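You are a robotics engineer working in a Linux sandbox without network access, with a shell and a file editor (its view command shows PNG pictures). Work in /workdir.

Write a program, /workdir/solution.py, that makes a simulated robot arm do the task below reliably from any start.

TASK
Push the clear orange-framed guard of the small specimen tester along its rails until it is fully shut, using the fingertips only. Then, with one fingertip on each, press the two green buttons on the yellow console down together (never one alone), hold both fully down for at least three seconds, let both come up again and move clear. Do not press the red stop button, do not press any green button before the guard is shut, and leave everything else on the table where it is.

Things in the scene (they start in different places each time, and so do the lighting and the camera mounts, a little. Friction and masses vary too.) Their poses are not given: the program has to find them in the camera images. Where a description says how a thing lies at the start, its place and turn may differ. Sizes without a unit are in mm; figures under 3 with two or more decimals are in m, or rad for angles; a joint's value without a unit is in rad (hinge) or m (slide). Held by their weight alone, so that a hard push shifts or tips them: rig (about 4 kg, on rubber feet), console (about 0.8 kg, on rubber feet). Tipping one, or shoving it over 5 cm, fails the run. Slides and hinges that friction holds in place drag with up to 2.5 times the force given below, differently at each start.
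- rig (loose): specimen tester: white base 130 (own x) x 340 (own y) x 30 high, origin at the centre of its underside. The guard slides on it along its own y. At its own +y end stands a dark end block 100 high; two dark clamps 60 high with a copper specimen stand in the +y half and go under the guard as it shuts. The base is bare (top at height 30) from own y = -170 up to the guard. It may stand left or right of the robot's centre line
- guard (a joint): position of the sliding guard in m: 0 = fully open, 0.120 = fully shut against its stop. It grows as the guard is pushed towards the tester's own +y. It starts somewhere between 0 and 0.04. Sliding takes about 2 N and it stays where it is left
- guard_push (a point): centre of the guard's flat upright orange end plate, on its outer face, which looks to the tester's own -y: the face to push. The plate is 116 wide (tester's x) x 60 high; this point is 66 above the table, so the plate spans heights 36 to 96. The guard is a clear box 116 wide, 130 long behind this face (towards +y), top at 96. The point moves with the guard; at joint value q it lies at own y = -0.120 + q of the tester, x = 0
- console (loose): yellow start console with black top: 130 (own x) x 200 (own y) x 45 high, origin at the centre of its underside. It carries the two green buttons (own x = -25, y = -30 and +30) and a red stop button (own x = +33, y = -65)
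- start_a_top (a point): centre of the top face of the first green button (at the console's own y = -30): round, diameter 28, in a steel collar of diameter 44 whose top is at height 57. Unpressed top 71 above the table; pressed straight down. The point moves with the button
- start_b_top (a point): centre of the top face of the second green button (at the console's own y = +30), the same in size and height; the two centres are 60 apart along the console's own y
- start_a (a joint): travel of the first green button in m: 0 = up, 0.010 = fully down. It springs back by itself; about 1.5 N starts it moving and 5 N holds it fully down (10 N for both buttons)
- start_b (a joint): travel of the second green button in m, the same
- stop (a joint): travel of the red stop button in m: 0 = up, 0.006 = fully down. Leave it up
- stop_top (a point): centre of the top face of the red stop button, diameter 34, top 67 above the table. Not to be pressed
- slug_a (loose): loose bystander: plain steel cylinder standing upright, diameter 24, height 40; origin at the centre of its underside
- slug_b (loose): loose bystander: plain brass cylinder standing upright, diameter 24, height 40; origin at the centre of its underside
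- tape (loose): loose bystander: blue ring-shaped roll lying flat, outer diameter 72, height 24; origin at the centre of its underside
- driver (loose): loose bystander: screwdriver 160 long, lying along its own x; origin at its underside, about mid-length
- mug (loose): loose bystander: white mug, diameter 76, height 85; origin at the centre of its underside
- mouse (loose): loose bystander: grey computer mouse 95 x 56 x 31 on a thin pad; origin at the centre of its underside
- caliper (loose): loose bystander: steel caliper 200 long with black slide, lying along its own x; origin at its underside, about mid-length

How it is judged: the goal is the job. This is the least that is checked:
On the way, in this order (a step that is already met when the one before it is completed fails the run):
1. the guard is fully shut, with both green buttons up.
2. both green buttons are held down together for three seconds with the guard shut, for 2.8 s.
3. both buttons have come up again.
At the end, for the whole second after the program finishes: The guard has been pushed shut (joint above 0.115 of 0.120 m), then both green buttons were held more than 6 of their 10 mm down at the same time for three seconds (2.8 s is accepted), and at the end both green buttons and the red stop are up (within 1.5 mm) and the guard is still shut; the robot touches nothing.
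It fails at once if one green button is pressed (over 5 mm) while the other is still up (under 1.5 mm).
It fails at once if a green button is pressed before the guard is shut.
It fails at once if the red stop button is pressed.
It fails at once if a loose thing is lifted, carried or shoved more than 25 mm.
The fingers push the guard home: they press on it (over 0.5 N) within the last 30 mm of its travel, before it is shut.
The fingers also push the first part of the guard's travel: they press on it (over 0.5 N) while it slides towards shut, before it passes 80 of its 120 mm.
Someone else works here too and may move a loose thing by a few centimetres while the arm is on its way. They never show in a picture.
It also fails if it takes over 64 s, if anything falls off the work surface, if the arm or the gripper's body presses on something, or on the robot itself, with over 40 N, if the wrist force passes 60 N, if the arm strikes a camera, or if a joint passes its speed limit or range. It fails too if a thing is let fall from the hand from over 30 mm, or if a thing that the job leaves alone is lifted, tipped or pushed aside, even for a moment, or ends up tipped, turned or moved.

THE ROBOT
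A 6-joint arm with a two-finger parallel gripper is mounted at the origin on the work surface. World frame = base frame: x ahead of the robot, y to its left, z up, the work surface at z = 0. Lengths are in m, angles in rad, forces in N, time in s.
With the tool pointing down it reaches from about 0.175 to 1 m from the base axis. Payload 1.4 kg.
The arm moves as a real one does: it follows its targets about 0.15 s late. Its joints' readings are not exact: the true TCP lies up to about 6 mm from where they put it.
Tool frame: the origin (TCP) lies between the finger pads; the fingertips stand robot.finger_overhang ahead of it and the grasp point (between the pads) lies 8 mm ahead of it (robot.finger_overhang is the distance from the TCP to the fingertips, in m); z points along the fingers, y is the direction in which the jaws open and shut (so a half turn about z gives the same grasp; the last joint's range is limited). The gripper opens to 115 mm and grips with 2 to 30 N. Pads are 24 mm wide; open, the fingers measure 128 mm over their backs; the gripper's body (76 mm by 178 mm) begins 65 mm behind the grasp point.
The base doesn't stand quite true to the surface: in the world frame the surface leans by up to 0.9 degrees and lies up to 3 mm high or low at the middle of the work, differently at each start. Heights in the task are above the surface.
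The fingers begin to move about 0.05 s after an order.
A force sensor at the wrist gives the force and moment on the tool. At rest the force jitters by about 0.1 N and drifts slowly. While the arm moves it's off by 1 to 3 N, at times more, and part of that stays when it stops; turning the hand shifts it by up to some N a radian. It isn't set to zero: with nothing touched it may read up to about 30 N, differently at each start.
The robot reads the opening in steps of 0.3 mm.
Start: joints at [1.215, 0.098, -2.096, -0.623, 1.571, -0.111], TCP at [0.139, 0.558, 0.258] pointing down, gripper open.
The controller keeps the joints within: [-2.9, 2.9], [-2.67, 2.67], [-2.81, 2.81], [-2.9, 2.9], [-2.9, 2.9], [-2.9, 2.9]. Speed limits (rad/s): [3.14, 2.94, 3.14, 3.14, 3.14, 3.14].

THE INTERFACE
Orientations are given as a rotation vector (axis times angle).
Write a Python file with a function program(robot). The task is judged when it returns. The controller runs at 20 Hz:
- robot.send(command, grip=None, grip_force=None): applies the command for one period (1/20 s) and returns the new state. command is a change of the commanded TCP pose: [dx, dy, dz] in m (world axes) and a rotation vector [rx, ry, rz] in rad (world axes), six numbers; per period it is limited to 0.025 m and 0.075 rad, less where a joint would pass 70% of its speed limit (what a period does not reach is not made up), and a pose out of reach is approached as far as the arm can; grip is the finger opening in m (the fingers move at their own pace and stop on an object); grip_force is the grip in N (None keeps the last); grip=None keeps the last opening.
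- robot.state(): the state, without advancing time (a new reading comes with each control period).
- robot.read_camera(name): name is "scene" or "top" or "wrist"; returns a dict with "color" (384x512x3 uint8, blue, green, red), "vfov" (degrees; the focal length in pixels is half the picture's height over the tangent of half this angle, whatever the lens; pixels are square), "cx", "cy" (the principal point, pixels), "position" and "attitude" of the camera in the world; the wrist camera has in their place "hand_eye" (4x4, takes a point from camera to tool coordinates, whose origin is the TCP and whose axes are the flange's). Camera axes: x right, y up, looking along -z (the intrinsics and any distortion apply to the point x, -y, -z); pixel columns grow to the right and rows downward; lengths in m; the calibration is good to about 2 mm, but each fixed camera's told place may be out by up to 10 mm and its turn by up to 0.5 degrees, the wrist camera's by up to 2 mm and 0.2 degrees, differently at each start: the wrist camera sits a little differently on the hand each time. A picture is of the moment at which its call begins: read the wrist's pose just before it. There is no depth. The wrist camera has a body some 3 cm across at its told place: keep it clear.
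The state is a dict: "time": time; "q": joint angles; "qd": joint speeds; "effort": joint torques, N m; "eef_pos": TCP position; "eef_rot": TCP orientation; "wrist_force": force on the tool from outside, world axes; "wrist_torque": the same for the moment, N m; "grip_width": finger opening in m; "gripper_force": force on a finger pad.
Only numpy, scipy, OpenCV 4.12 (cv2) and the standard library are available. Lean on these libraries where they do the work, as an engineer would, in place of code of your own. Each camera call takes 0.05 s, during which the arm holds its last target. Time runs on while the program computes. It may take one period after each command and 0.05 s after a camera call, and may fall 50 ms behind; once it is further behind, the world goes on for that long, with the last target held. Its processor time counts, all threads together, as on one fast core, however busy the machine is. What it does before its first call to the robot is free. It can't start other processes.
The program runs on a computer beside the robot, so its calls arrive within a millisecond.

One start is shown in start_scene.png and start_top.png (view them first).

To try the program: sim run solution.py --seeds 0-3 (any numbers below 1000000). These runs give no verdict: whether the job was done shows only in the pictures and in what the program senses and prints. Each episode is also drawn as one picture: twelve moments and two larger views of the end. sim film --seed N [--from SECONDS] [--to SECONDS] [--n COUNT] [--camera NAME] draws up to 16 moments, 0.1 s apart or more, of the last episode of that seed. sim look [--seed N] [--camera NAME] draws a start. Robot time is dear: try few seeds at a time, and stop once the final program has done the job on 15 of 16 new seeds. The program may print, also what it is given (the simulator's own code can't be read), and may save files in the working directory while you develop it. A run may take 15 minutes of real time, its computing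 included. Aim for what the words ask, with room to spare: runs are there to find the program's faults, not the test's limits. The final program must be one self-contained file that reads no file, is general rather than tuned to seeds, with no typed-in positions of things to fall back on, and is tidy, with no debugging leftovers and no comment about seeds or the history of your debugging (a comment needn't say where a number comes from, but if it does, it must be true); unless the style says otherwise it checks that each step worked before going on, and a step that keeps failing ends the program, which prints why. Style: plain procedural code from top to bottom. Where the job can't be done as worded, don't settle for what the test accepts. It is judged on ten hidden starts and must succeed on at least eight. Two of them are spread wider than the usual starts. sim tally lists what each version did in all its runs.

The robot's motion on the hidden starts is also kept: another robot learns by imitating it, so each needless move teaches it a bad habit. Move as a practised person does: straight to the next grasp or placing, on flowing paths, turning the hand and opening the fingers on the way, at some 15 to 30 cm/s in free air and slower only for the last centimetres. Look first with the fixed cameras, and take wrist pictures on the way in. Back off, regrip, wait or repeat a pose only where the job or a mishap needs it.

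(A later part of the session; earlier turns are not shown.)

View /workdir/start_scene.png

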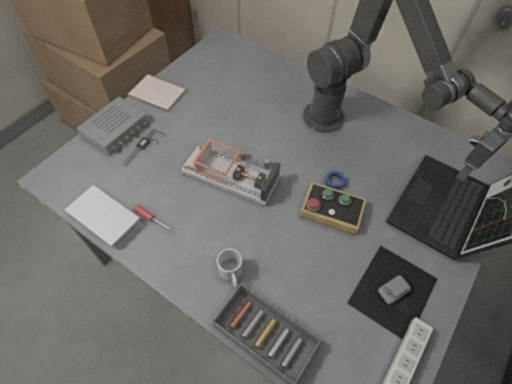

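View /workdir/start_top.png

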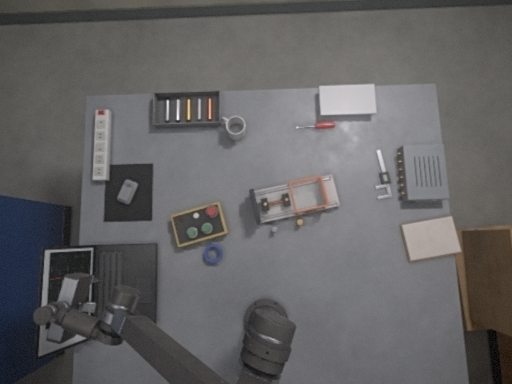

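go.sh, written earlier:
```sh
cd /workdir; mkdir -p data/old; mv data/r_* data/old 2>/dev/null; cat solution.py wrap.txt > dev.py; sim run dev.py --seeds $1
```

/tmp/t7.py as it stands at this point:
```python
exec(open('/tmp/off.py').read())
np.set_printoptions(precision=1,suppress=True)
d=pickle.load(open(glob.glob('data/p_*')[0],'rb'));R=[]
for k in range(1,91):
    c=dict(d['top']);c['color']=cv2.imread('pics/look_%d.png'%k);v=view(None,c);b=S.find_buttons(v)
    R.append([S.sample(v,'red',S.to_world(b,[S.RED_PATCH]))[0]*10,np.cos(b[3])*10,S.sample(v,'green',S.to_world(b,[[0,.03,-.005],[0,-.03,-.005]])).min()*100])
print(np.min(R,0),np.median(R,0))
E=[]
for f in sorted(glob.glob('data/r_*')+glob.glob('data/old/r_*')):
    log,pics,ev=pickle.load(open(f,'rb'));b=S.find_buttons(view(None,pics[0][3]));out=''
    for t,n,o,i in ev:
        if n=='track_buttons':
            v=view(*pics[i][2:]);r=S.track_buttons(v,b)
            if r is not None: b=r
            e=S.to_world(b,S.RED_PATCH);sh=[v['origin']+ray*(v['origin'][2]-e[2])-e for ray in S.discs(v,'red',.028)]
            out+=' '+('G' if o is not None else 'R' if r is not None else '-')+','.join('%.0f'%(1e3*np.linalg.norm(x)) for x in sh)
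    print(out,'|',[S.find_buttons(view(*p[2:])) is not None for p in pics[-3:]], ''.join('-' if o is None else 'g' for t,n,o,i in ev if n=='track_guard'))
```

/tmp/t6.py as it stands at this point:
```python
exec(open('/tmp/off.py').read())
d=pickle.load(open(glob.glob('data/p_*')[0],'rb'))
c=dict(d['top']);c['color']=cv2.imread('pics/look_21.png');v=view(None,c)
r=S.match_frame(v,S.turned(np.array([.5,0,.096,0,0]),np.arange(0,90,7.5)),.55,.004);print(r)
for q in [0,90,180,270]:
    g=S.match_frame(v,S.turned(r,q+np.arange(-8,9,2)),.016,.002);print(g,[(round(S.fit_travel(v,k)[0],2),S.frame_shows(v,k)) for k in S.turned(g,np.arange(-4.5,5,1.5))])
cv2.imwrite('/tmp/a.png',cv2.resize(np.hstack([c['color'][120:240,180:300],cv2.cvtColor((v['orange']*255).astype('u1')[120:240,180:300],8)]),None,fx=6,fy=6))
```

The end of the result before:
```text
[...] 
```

```bash
cd /workdir; sim run solution.py --seeds 1000-1007 | grep -v "printed:"
```

```text
seed 1000: ran (17.0 s)
  peaks (forces smoothed over 0.04 s; joint_speed as a share of its limit): {'wrist_N': 26.54, 'joint_speed': 0.22}
    Guard shut: stop felt +0.1 mm from where it was expected.
    Buttons held for 3.3 s with 6.9 and 10.3 N, -0.3 mm from the expected depth.
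    Done: both buttons are up again and the hand is clear.
seed 1001: ran (15.6 s)
  peaks (forces smoothed over 0.04 s; joint_speed as a share of its limit): {'wrist_N': 20.16, 'joint_speed': 0.21}
    Guard shut: stop felt +1.8 mm from where it was expected.
    Buttons held for 3.3 s with 9.6 and 8.7 N, +0.7 mm from the expected depth.
    Done: both buttons are up again and the hand is clear.
seed 1002: ran (16.15 s)
  peaks (forces smoothed over 0.04 s; joint_speed as a share of its limit): {'wrist_N': 27.52, 'joint_speed': 0.31}
    Guard shut: stop felt +2.7 mm from where it was expected.
    Buttons held for 3.3 s with 12.0 and 11.4 N, +0.2 mm from the expected depth.
    Done: both buttons are up again and the hand is clear.
seed 1003: ran (14.5 s)
  peaks (forces smoothed over 0.04 s; joint_speed as a share of its limit): {'wrist_N': 24.62, 'joint_speed': 0.22}
    Guard shut: stop felt -1.0 mm from where it was expected.
    Buttons held for 3.3 s with 9.2 and 12.1 N, +0.1 mm from the expected depth.
    Done: both buttons are up again and the hand is clear.
seed 1004: ran (15.25 s, 0.05 s of it while the program computed)
  peaks (forces smoothed over 0.04 s; joint_speed as a share of its limit): {'wrist_N': 25.74, 'joint_speed': 0.27}
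    Guard shut: stop felt +1.2 mm from where it was expected.
    Buttons held for 3.3 s with 12.7 and 10.9 N, +1.8 mm from the expected depth.
    Done: both buttons are up again and the hand is clear.
seed 1005: ran (14.65 s)
  peaks (forces smoothed over 0.04 s; joint_speed as a share of its limit): {'wrist_N': 21.01, 'joint_speed': 0.27}
    Guard shut: stop felt +1.7 mm from where it was expected.
    Buttons held for 3.3 s with 9.0 and 8.8 N, -1.1 mm from the expected depth.
    Done: both buttons are up again and the hand is clear.
seed 1006: ran (17.0 s)
  peaks (forces smoothed over 0.04 s; joint_speed as a share of its limit): {'wrist_N': 21.28, 'joint_speed': 0.42}
    Guard shut: stop felt -0.9 mm from where it was expected.
    Buttons held for 3.3 s with 10.4 and 7.5 N, -1.6 mm from the expected depth.
    Done: both buttons are up again and the hand is clear.
seed 1007: ran (15.6 s)
  peaks (forces smoothed over 0.04 s; joint_speed as a share of its limit): {'wrist_N': 22.85, 'joint_speed': 0.29}
    Guard shut: stop felt -0.6 mm from where it was expected.
    Buttons held for 3.3 s with 11.1 and 9.6 N, -1.7 mm from the expected depth.
    Done: both buttons are up again and the hand is clear.
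seed 1000 drawn, picture: /workdir/pics/film_38_1000.png
seed 1001 drawn, picture: /workdir/pics/film_38_1001.png
seed 1002 drawn, picture: /workdir/pics/film_38_1002.png
seed 1003 drawn, picture: /workdir/pics/film_38_1003.png
seed 1004 drawn, picture: /workdir/pics/film_38_1004.png
seed 1005 drawn, picture: /workdir/pics/film_38_1005.png
seed 1006 drawn, picture: /workdir/pics/film_38_1006.png
seed 1007 drawn, picture: /workdir/pics/film_38_1007.png
8 run
```

```bash
cd /workdir; sim run solution.py --seeds 1008-1015 | grep -v -e "printed:" -e drawn; for s in $(seq 1000 1015); do sim look --seed $s --camera top >/dev/null; done; python3 - <<'E'
import cv2,glob,numpy as np
T=[]
for s in range(1000,1016):
    e=cv2.imread(glob.glob('pics/film_*_%d.png'%s)[0])[675:,600:];a=cv2.resize(cv2.imread('pics/look_%d.png'%s),e.shape[1::-1],interpolation=cv2.INTER_CUBIC)
    x,y=cv2.cvtColor(a,6),cv2.cvtColor(e,6);t=np.dstack([x,y,y])[95:315,90:530];t=cv2.resize(t,None,fx=1.15,fy=1.15);cv2.putText(t,str(s),(3,14),0,.5,(0,0,255));T.append(t)
cv2.imwrite('/tmp/a.png',np.vstack([np.hstack(T[i:i+4]) for i in range(0,16,4)]))
E
sim film --seed 1006 --from 4 --to 14 --n 12 --camera wrist; cp pics/$(ls -t pics | head -1) /tmp/b.png; sim tally
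```

View /tmp/a.png

View /tmp/b.png

```text
seed 1008: ran (17.85 s)
  peaks (forces smoothed over 0.04 s; joint_speed as a share of its limit): {'wrist_N': 27.02, 'joint_speed': 0.39}
    Guard shut: stop felt +0.0 mm from where it was expected.
    Buttons held for 3.3 s with 11.7 and 7.4 N, +0.5 mm from the expected depth.
    Done: both buttons are up again and the hand is clear.
seed 1009: ran (14.6 s)
  peaks (forces smoothed over 0.04 s; joint_speed as a share of its limit): {'wrist_N': 31.39, 'joint_speed': 0.26}
    Guard shut: stop felt -2.4 mm from where it was expected.
    Buttons held for 3.3 s with 8.7 and 15.3 N, +0.5 mm from the expected depth.
    Done: both buttons are up again and the hand is clear.
seed 1010: ran (15.75 s)
  peaks (forces smoothed over 0.04 s; joint_speed as a share of its limit): {'wrist_N': 19.47, 'joint_speed': 0.27}
    Guard shut: stop felt +0.5 mm from where it was expected.
    Buttons held for 3.3 s with 7.4 and 9.6 N, -4.2 mm from the expected depth.
    Done: both buttons are up again and the hand is clear.
seed 1011: ran (15.85 s)
  peaks (forces smoothed over 0.04 s; joint_speed as a share of its limit): {'wrist_N': 30.91, 'joint_speed': 0.26}
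    Guard shut: stop felt +0.8 mm from where it was expected.
    Buttons held for 3.3 s with 9.0 and 15.0 N, -0.2 mm from the expected depth.
    Done: both buttons are up again and the hand is clear.
seed 1012: ran (15.05 s)
  peaks (forces smoothed over 0.04 s; joint_speed as a share of its limit): {'wrist_N': 22.96, 'joint_speed': 0.27}
    Guard shut: stop felt -0.3 mm from where it was expected.
    Buttons held for 3.3 s with 9.0 and 8.9 N, +0.5 mm from the expected depth.
    Done: both buttons are up again and the hand is clear.
seed 1013: ran (14.9 s)
  peaks (forces smoothed over 0.04 s; joint_speed as a share of its limit): {'wrist_N': 24.9, 'joint_speed': 0.22}
    Guard shut: stop felt -1.2 mm from where it was expected.
    Buttons held for 3.3 s with 12.2 and 10.2 N, -0.7 mm from the expected depth.
    Done: both buttons are up again and the hand is clear.
seed 1014: ran (16.7 s)
  peaks (forces smoothed over 0.04 s; joint_speed as a share of its limit): {'wrist_N': 29.32, 'joint_speed': 0.28}
    Guard shut: stop felt +1.1 mm from where it was expected.
    Buttons held for 3.3 s with 12.5 and 9.8 N, -0.9 mm from the expected depth.
    Done: both buttons are up again and the hand is clear.
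seed 1015: ran (17.05 s)
  peaks (forces smoothed over 0.04 s; joint_speed as a share of its limit): {'wrist_N': 30.81, 'joint_speed': 0.38}
    Guard shut: stop felt +2.0 mm from where it was expected.
    Buttons held for 3.3 s with 7.7 and 15.9 N, +1.0 mm from the expected depth.
    Done: both buttons are up again and the hand is clear.
8 run
picture: /workdir/pics/part_1_1006.png
version 1, probe.py: 1 runs, on seeds 0; peak wrist force 0 N, highest fall 0 mm, largest shift of a thing to be left alone 0 mm
version 2, probe.py: 1 runs, on seeds 0; peak wrist force 40 N, highest fall 0 mm, largest shift of a thing to be left alone 0 mm
version 3, dev.py: 1 runs, on seeds 0; peak wrist force 36 N, highest fall 0 mm, largest shift of a thing to be left alone 0 mm
version 4, dev.py: 4 runs, on seeds 1-4; peak wrist force 24 N, highest fall 0 mm, largest shift of a thing to be left alone 0 mm
version 5, dev.py: 8 runs, on seeds 5-12; peak wrist force 31 N, highest fall 0 mm, largest shift of a thing to be left alone 0 mm
version 6, dev.py: 6 runs, on seeds 13-18; peak wrist force 48 N, highest fall 0 mm, largest shift of a thing to be left alone 0 mm
version 7, dev.py: 5 runs, on seeds 14,18-21; peak wrist force 34 N, highest fall 0 mm, largest shift of a thing to be left alone 0 mm
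version 8, dev.py: 4 runs, on seeds 21,73,77,88; peak wrist force 24 N, highest fall 0 mm, largest shift of a thing to be left alone 0 mm
version 9, solution.py as it stands: 16 runs, on seeds 1000-1015; peak wrist force 31 N, highest fall 0 mm, largest shift of a thing to be left alone 0 mm
[ WARN:0@0.055] global loadsave.cpp:275 findDecoder imread_('pics/look_1000.png'): can't open/read file: check file path/integrity
Traceback (most recent call last):
  File "<stdin>", line 4, in <module>
cv2.error: OpenCV(4.12.0) /io/opencv/modules/imgproc/src/resize.cpp:4208: error: (-215:Assertion failed) !ssize.empty() in function 'resize'
```

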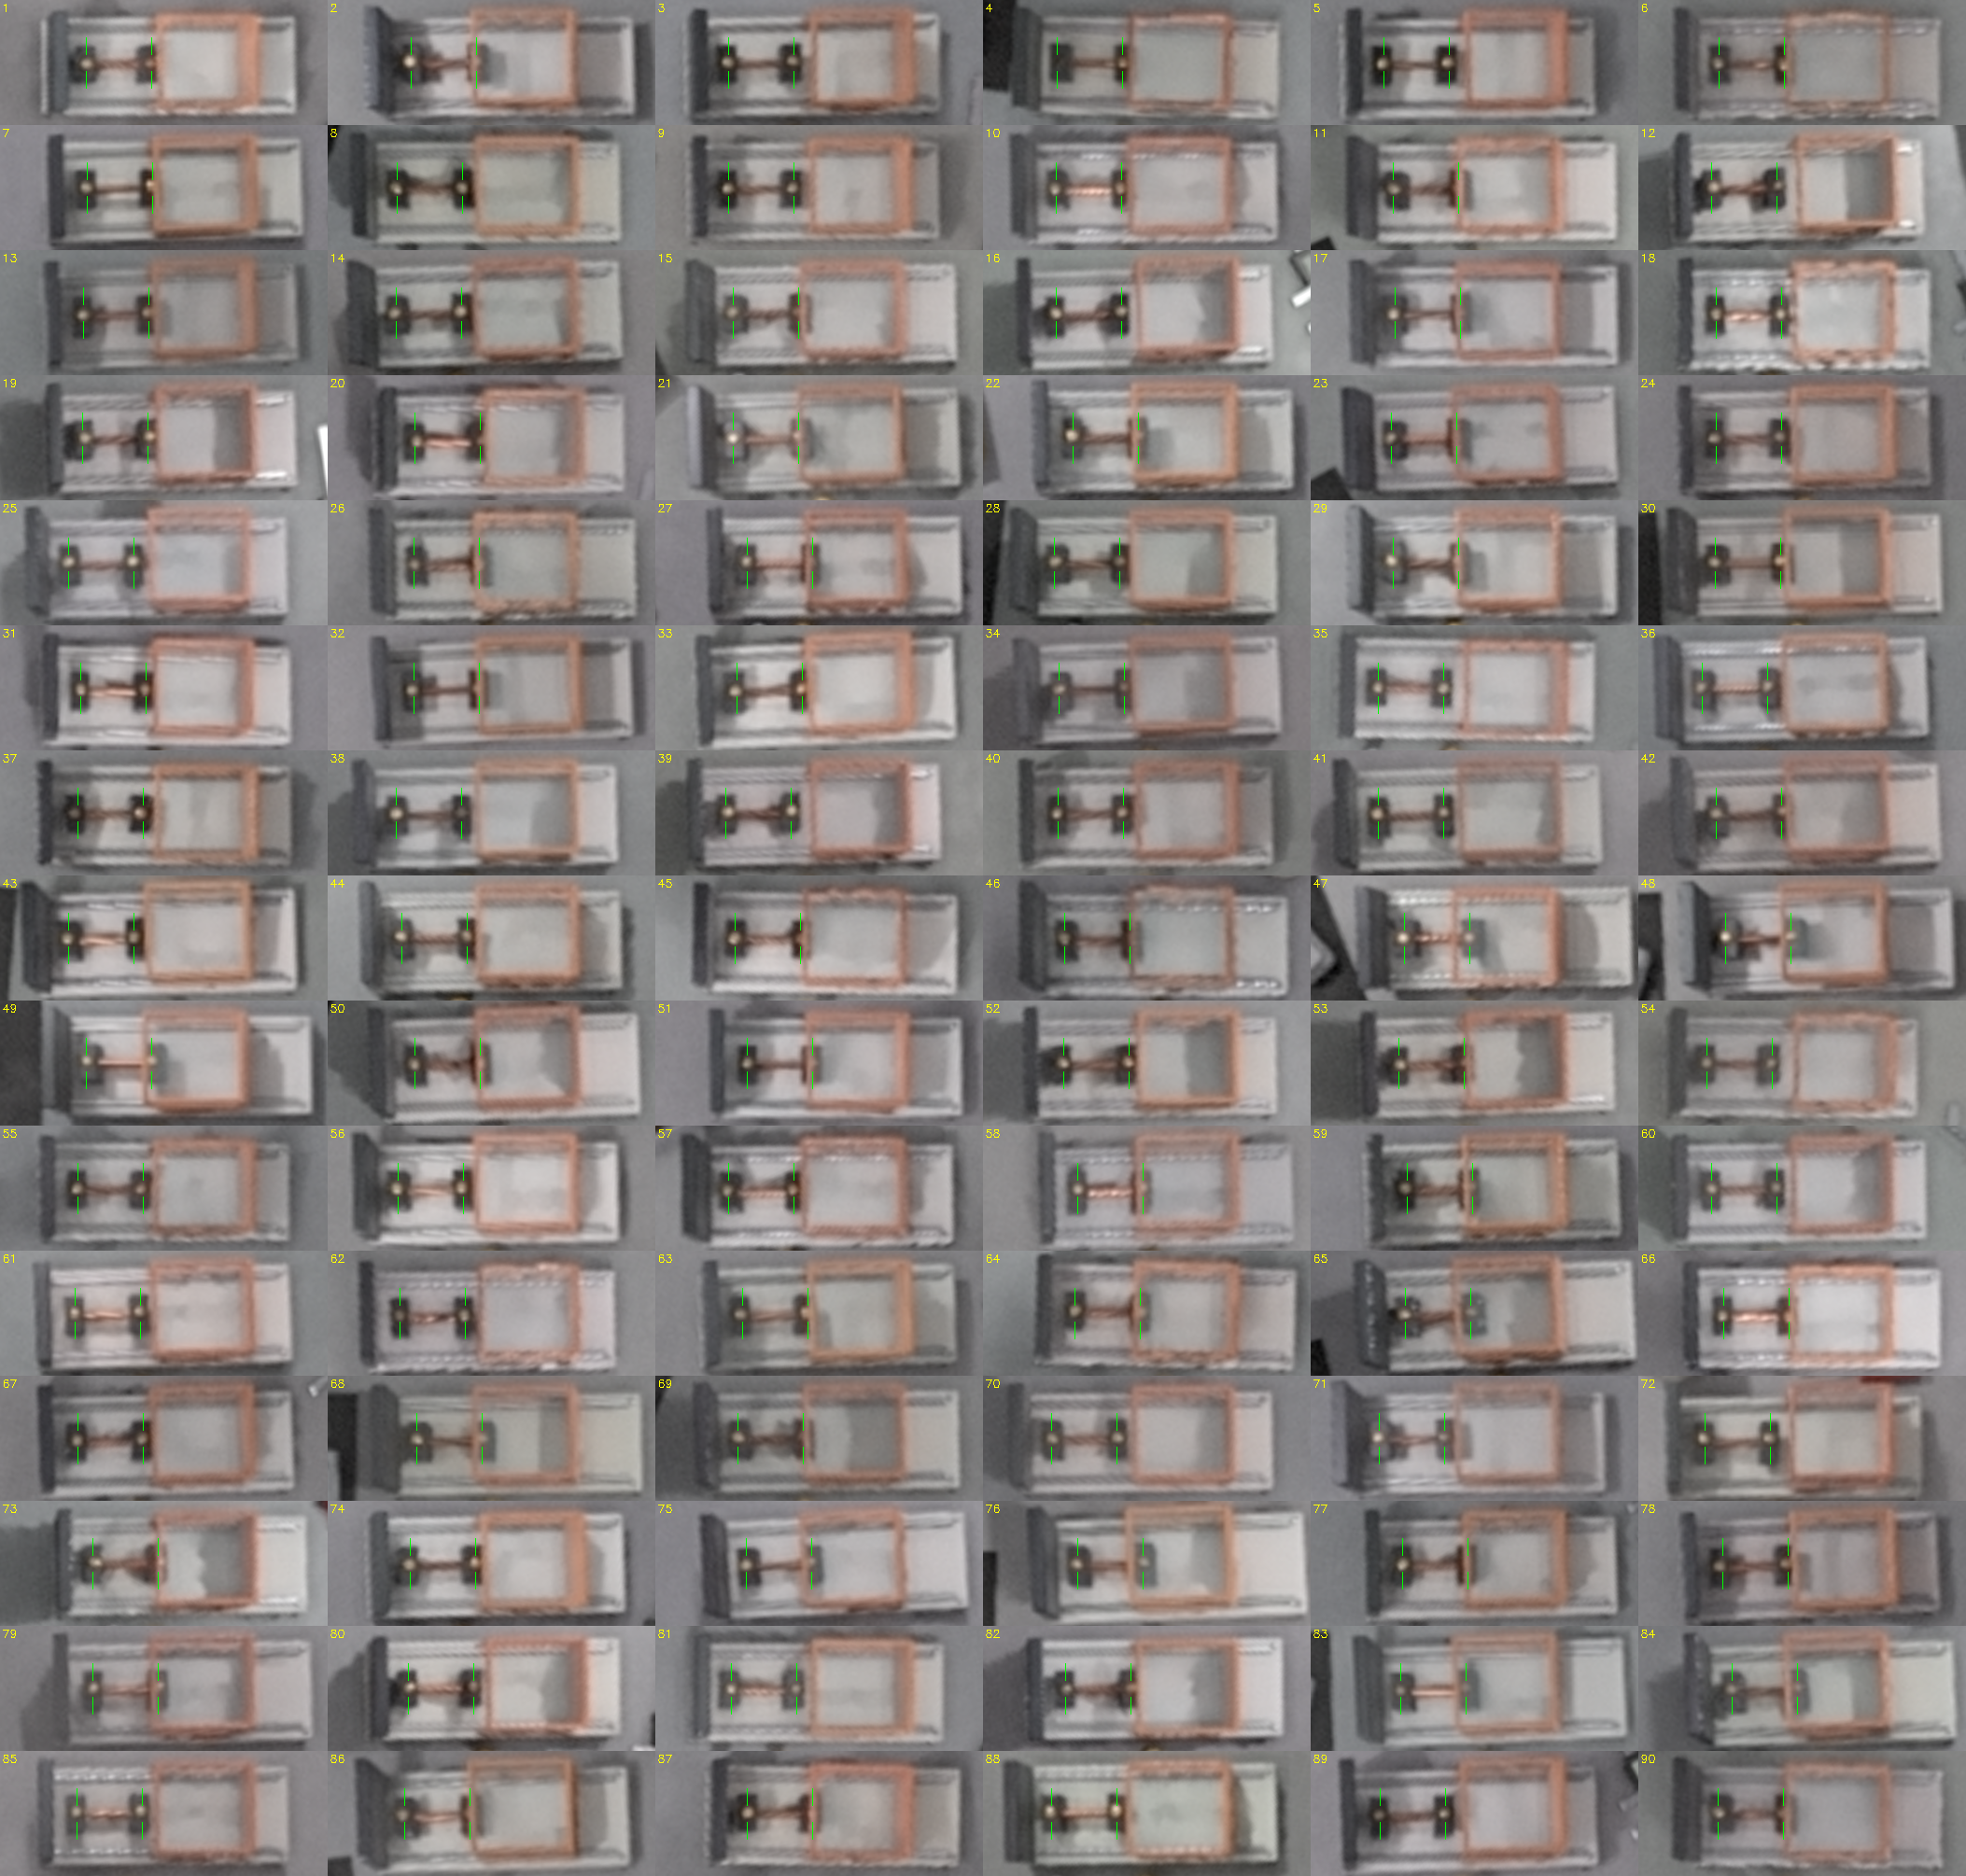

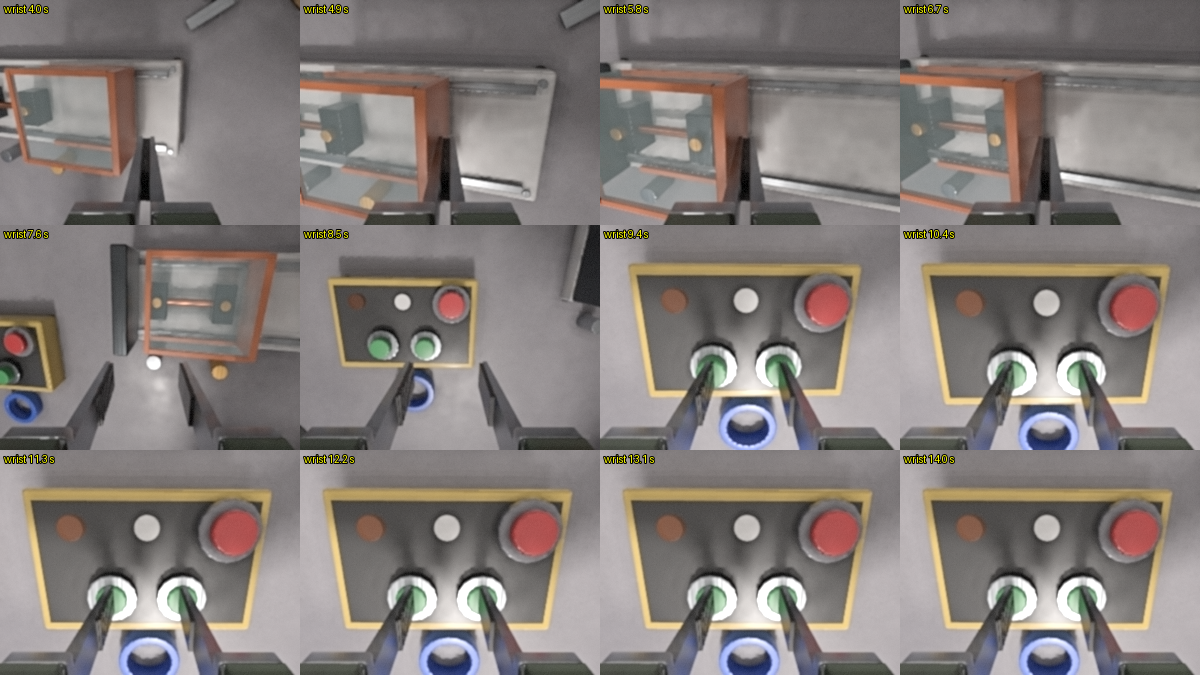

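```bash
cd /workdir; python3 - <<'E'
import cv2,glob,numpy as np
T=[]
for k,s in enumerate(range(1000,1016)):
    e=cv2.imread(glob.glob('pics/film_*_%d.png'%s)[0])[675:,600:];a=cv2.resize(cv2.imread('pics/look_%d.png'%(91+k)),e.shape[1::-1],interpolation=cv2.INTER_CUBIC)
    x,y=cv2.cvtColor(a,6),cv2.cvtColor(e,6);t=np.dstack([x,y,y])[95:315,90:530];t=cv2.resize(t,None,fx=1.15,fy=1.15);cv2.putText(t,str(s),(3,14),0,.5,(0,0,255));T.append(t)
cv2.imwrite('/tmp/a.png',np.vstack([np.hstack(T[i:i+4]) for i in range(0,16,4)]))
E
sim film --seed 1010 --from 7 --to 14.5 --n 16 --camera wrist; cp pics/$(ls -t pics | head -1) /tmp/b.png
```

View /tmp/a.png

View /tmp/b.png

```text
picture: /workdir/pics/part_2_1010.png
```

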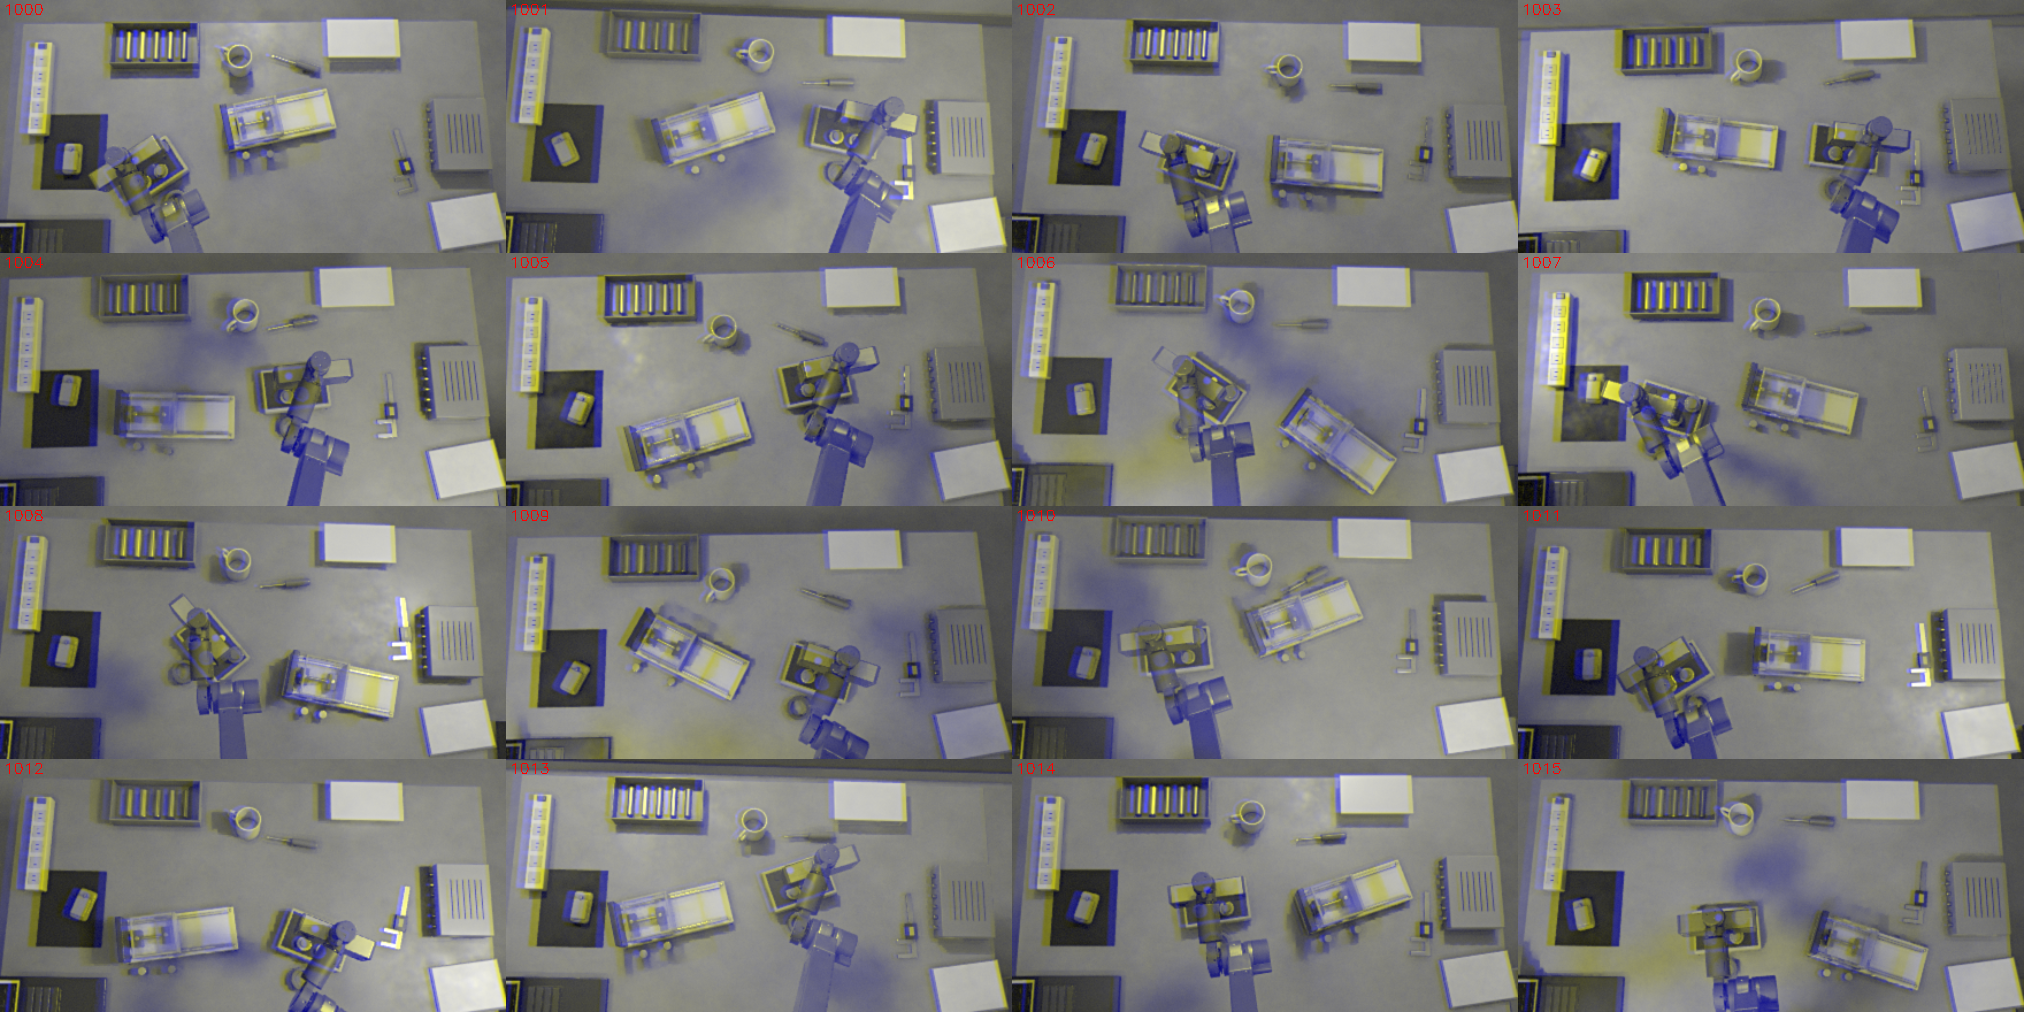

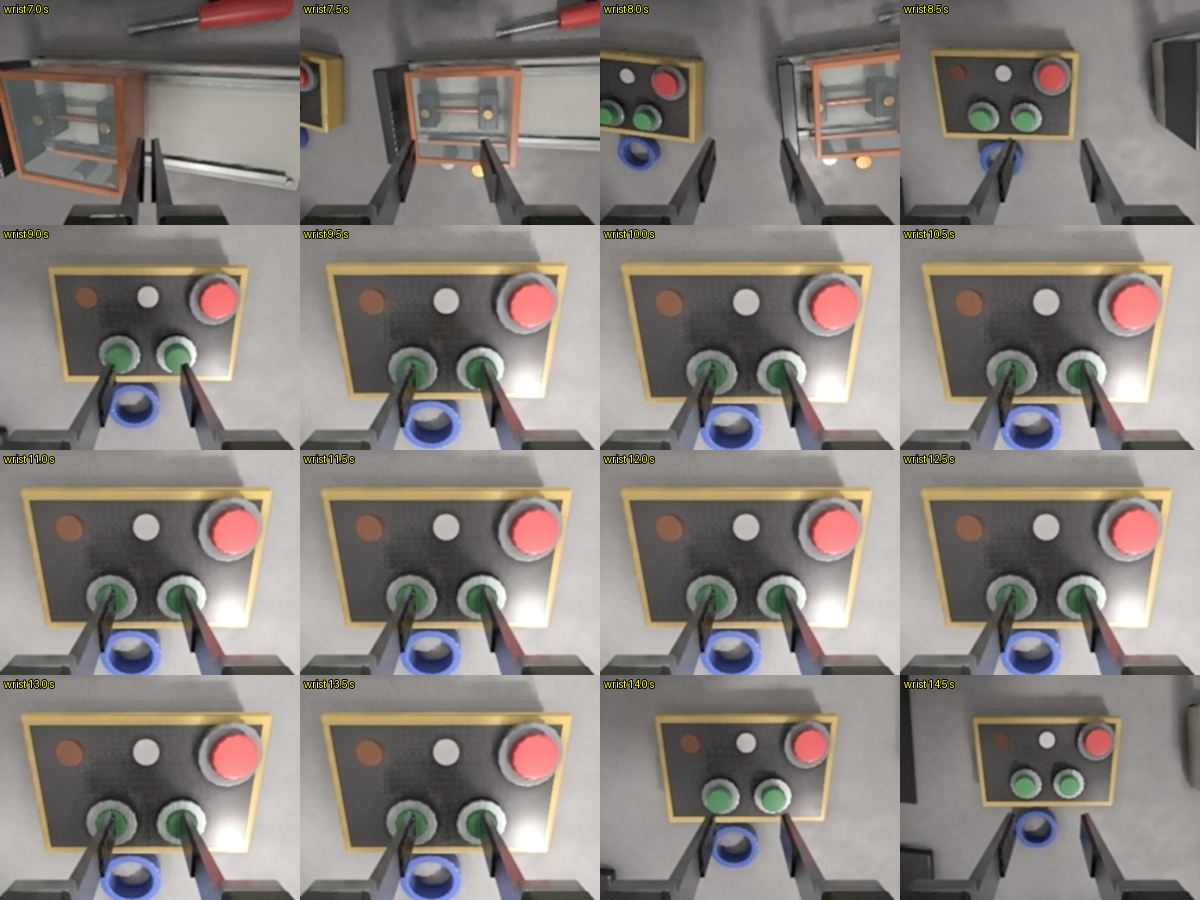

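```bash
cd /workdir; rm -rf dev.py probe.py wrap.txt jump.txt go.sh data __pycache__; sim tally solution.py | tail -1; ls
```

```text
version 9, solution.py as it stands: 16 runs, on seeds 1000-1015; peak wrist force 31 N, highest fall 0 mm, largest shift of a thing to be left alone 0 mm
pics
solution.py
start_scene.png
start_top.png
```

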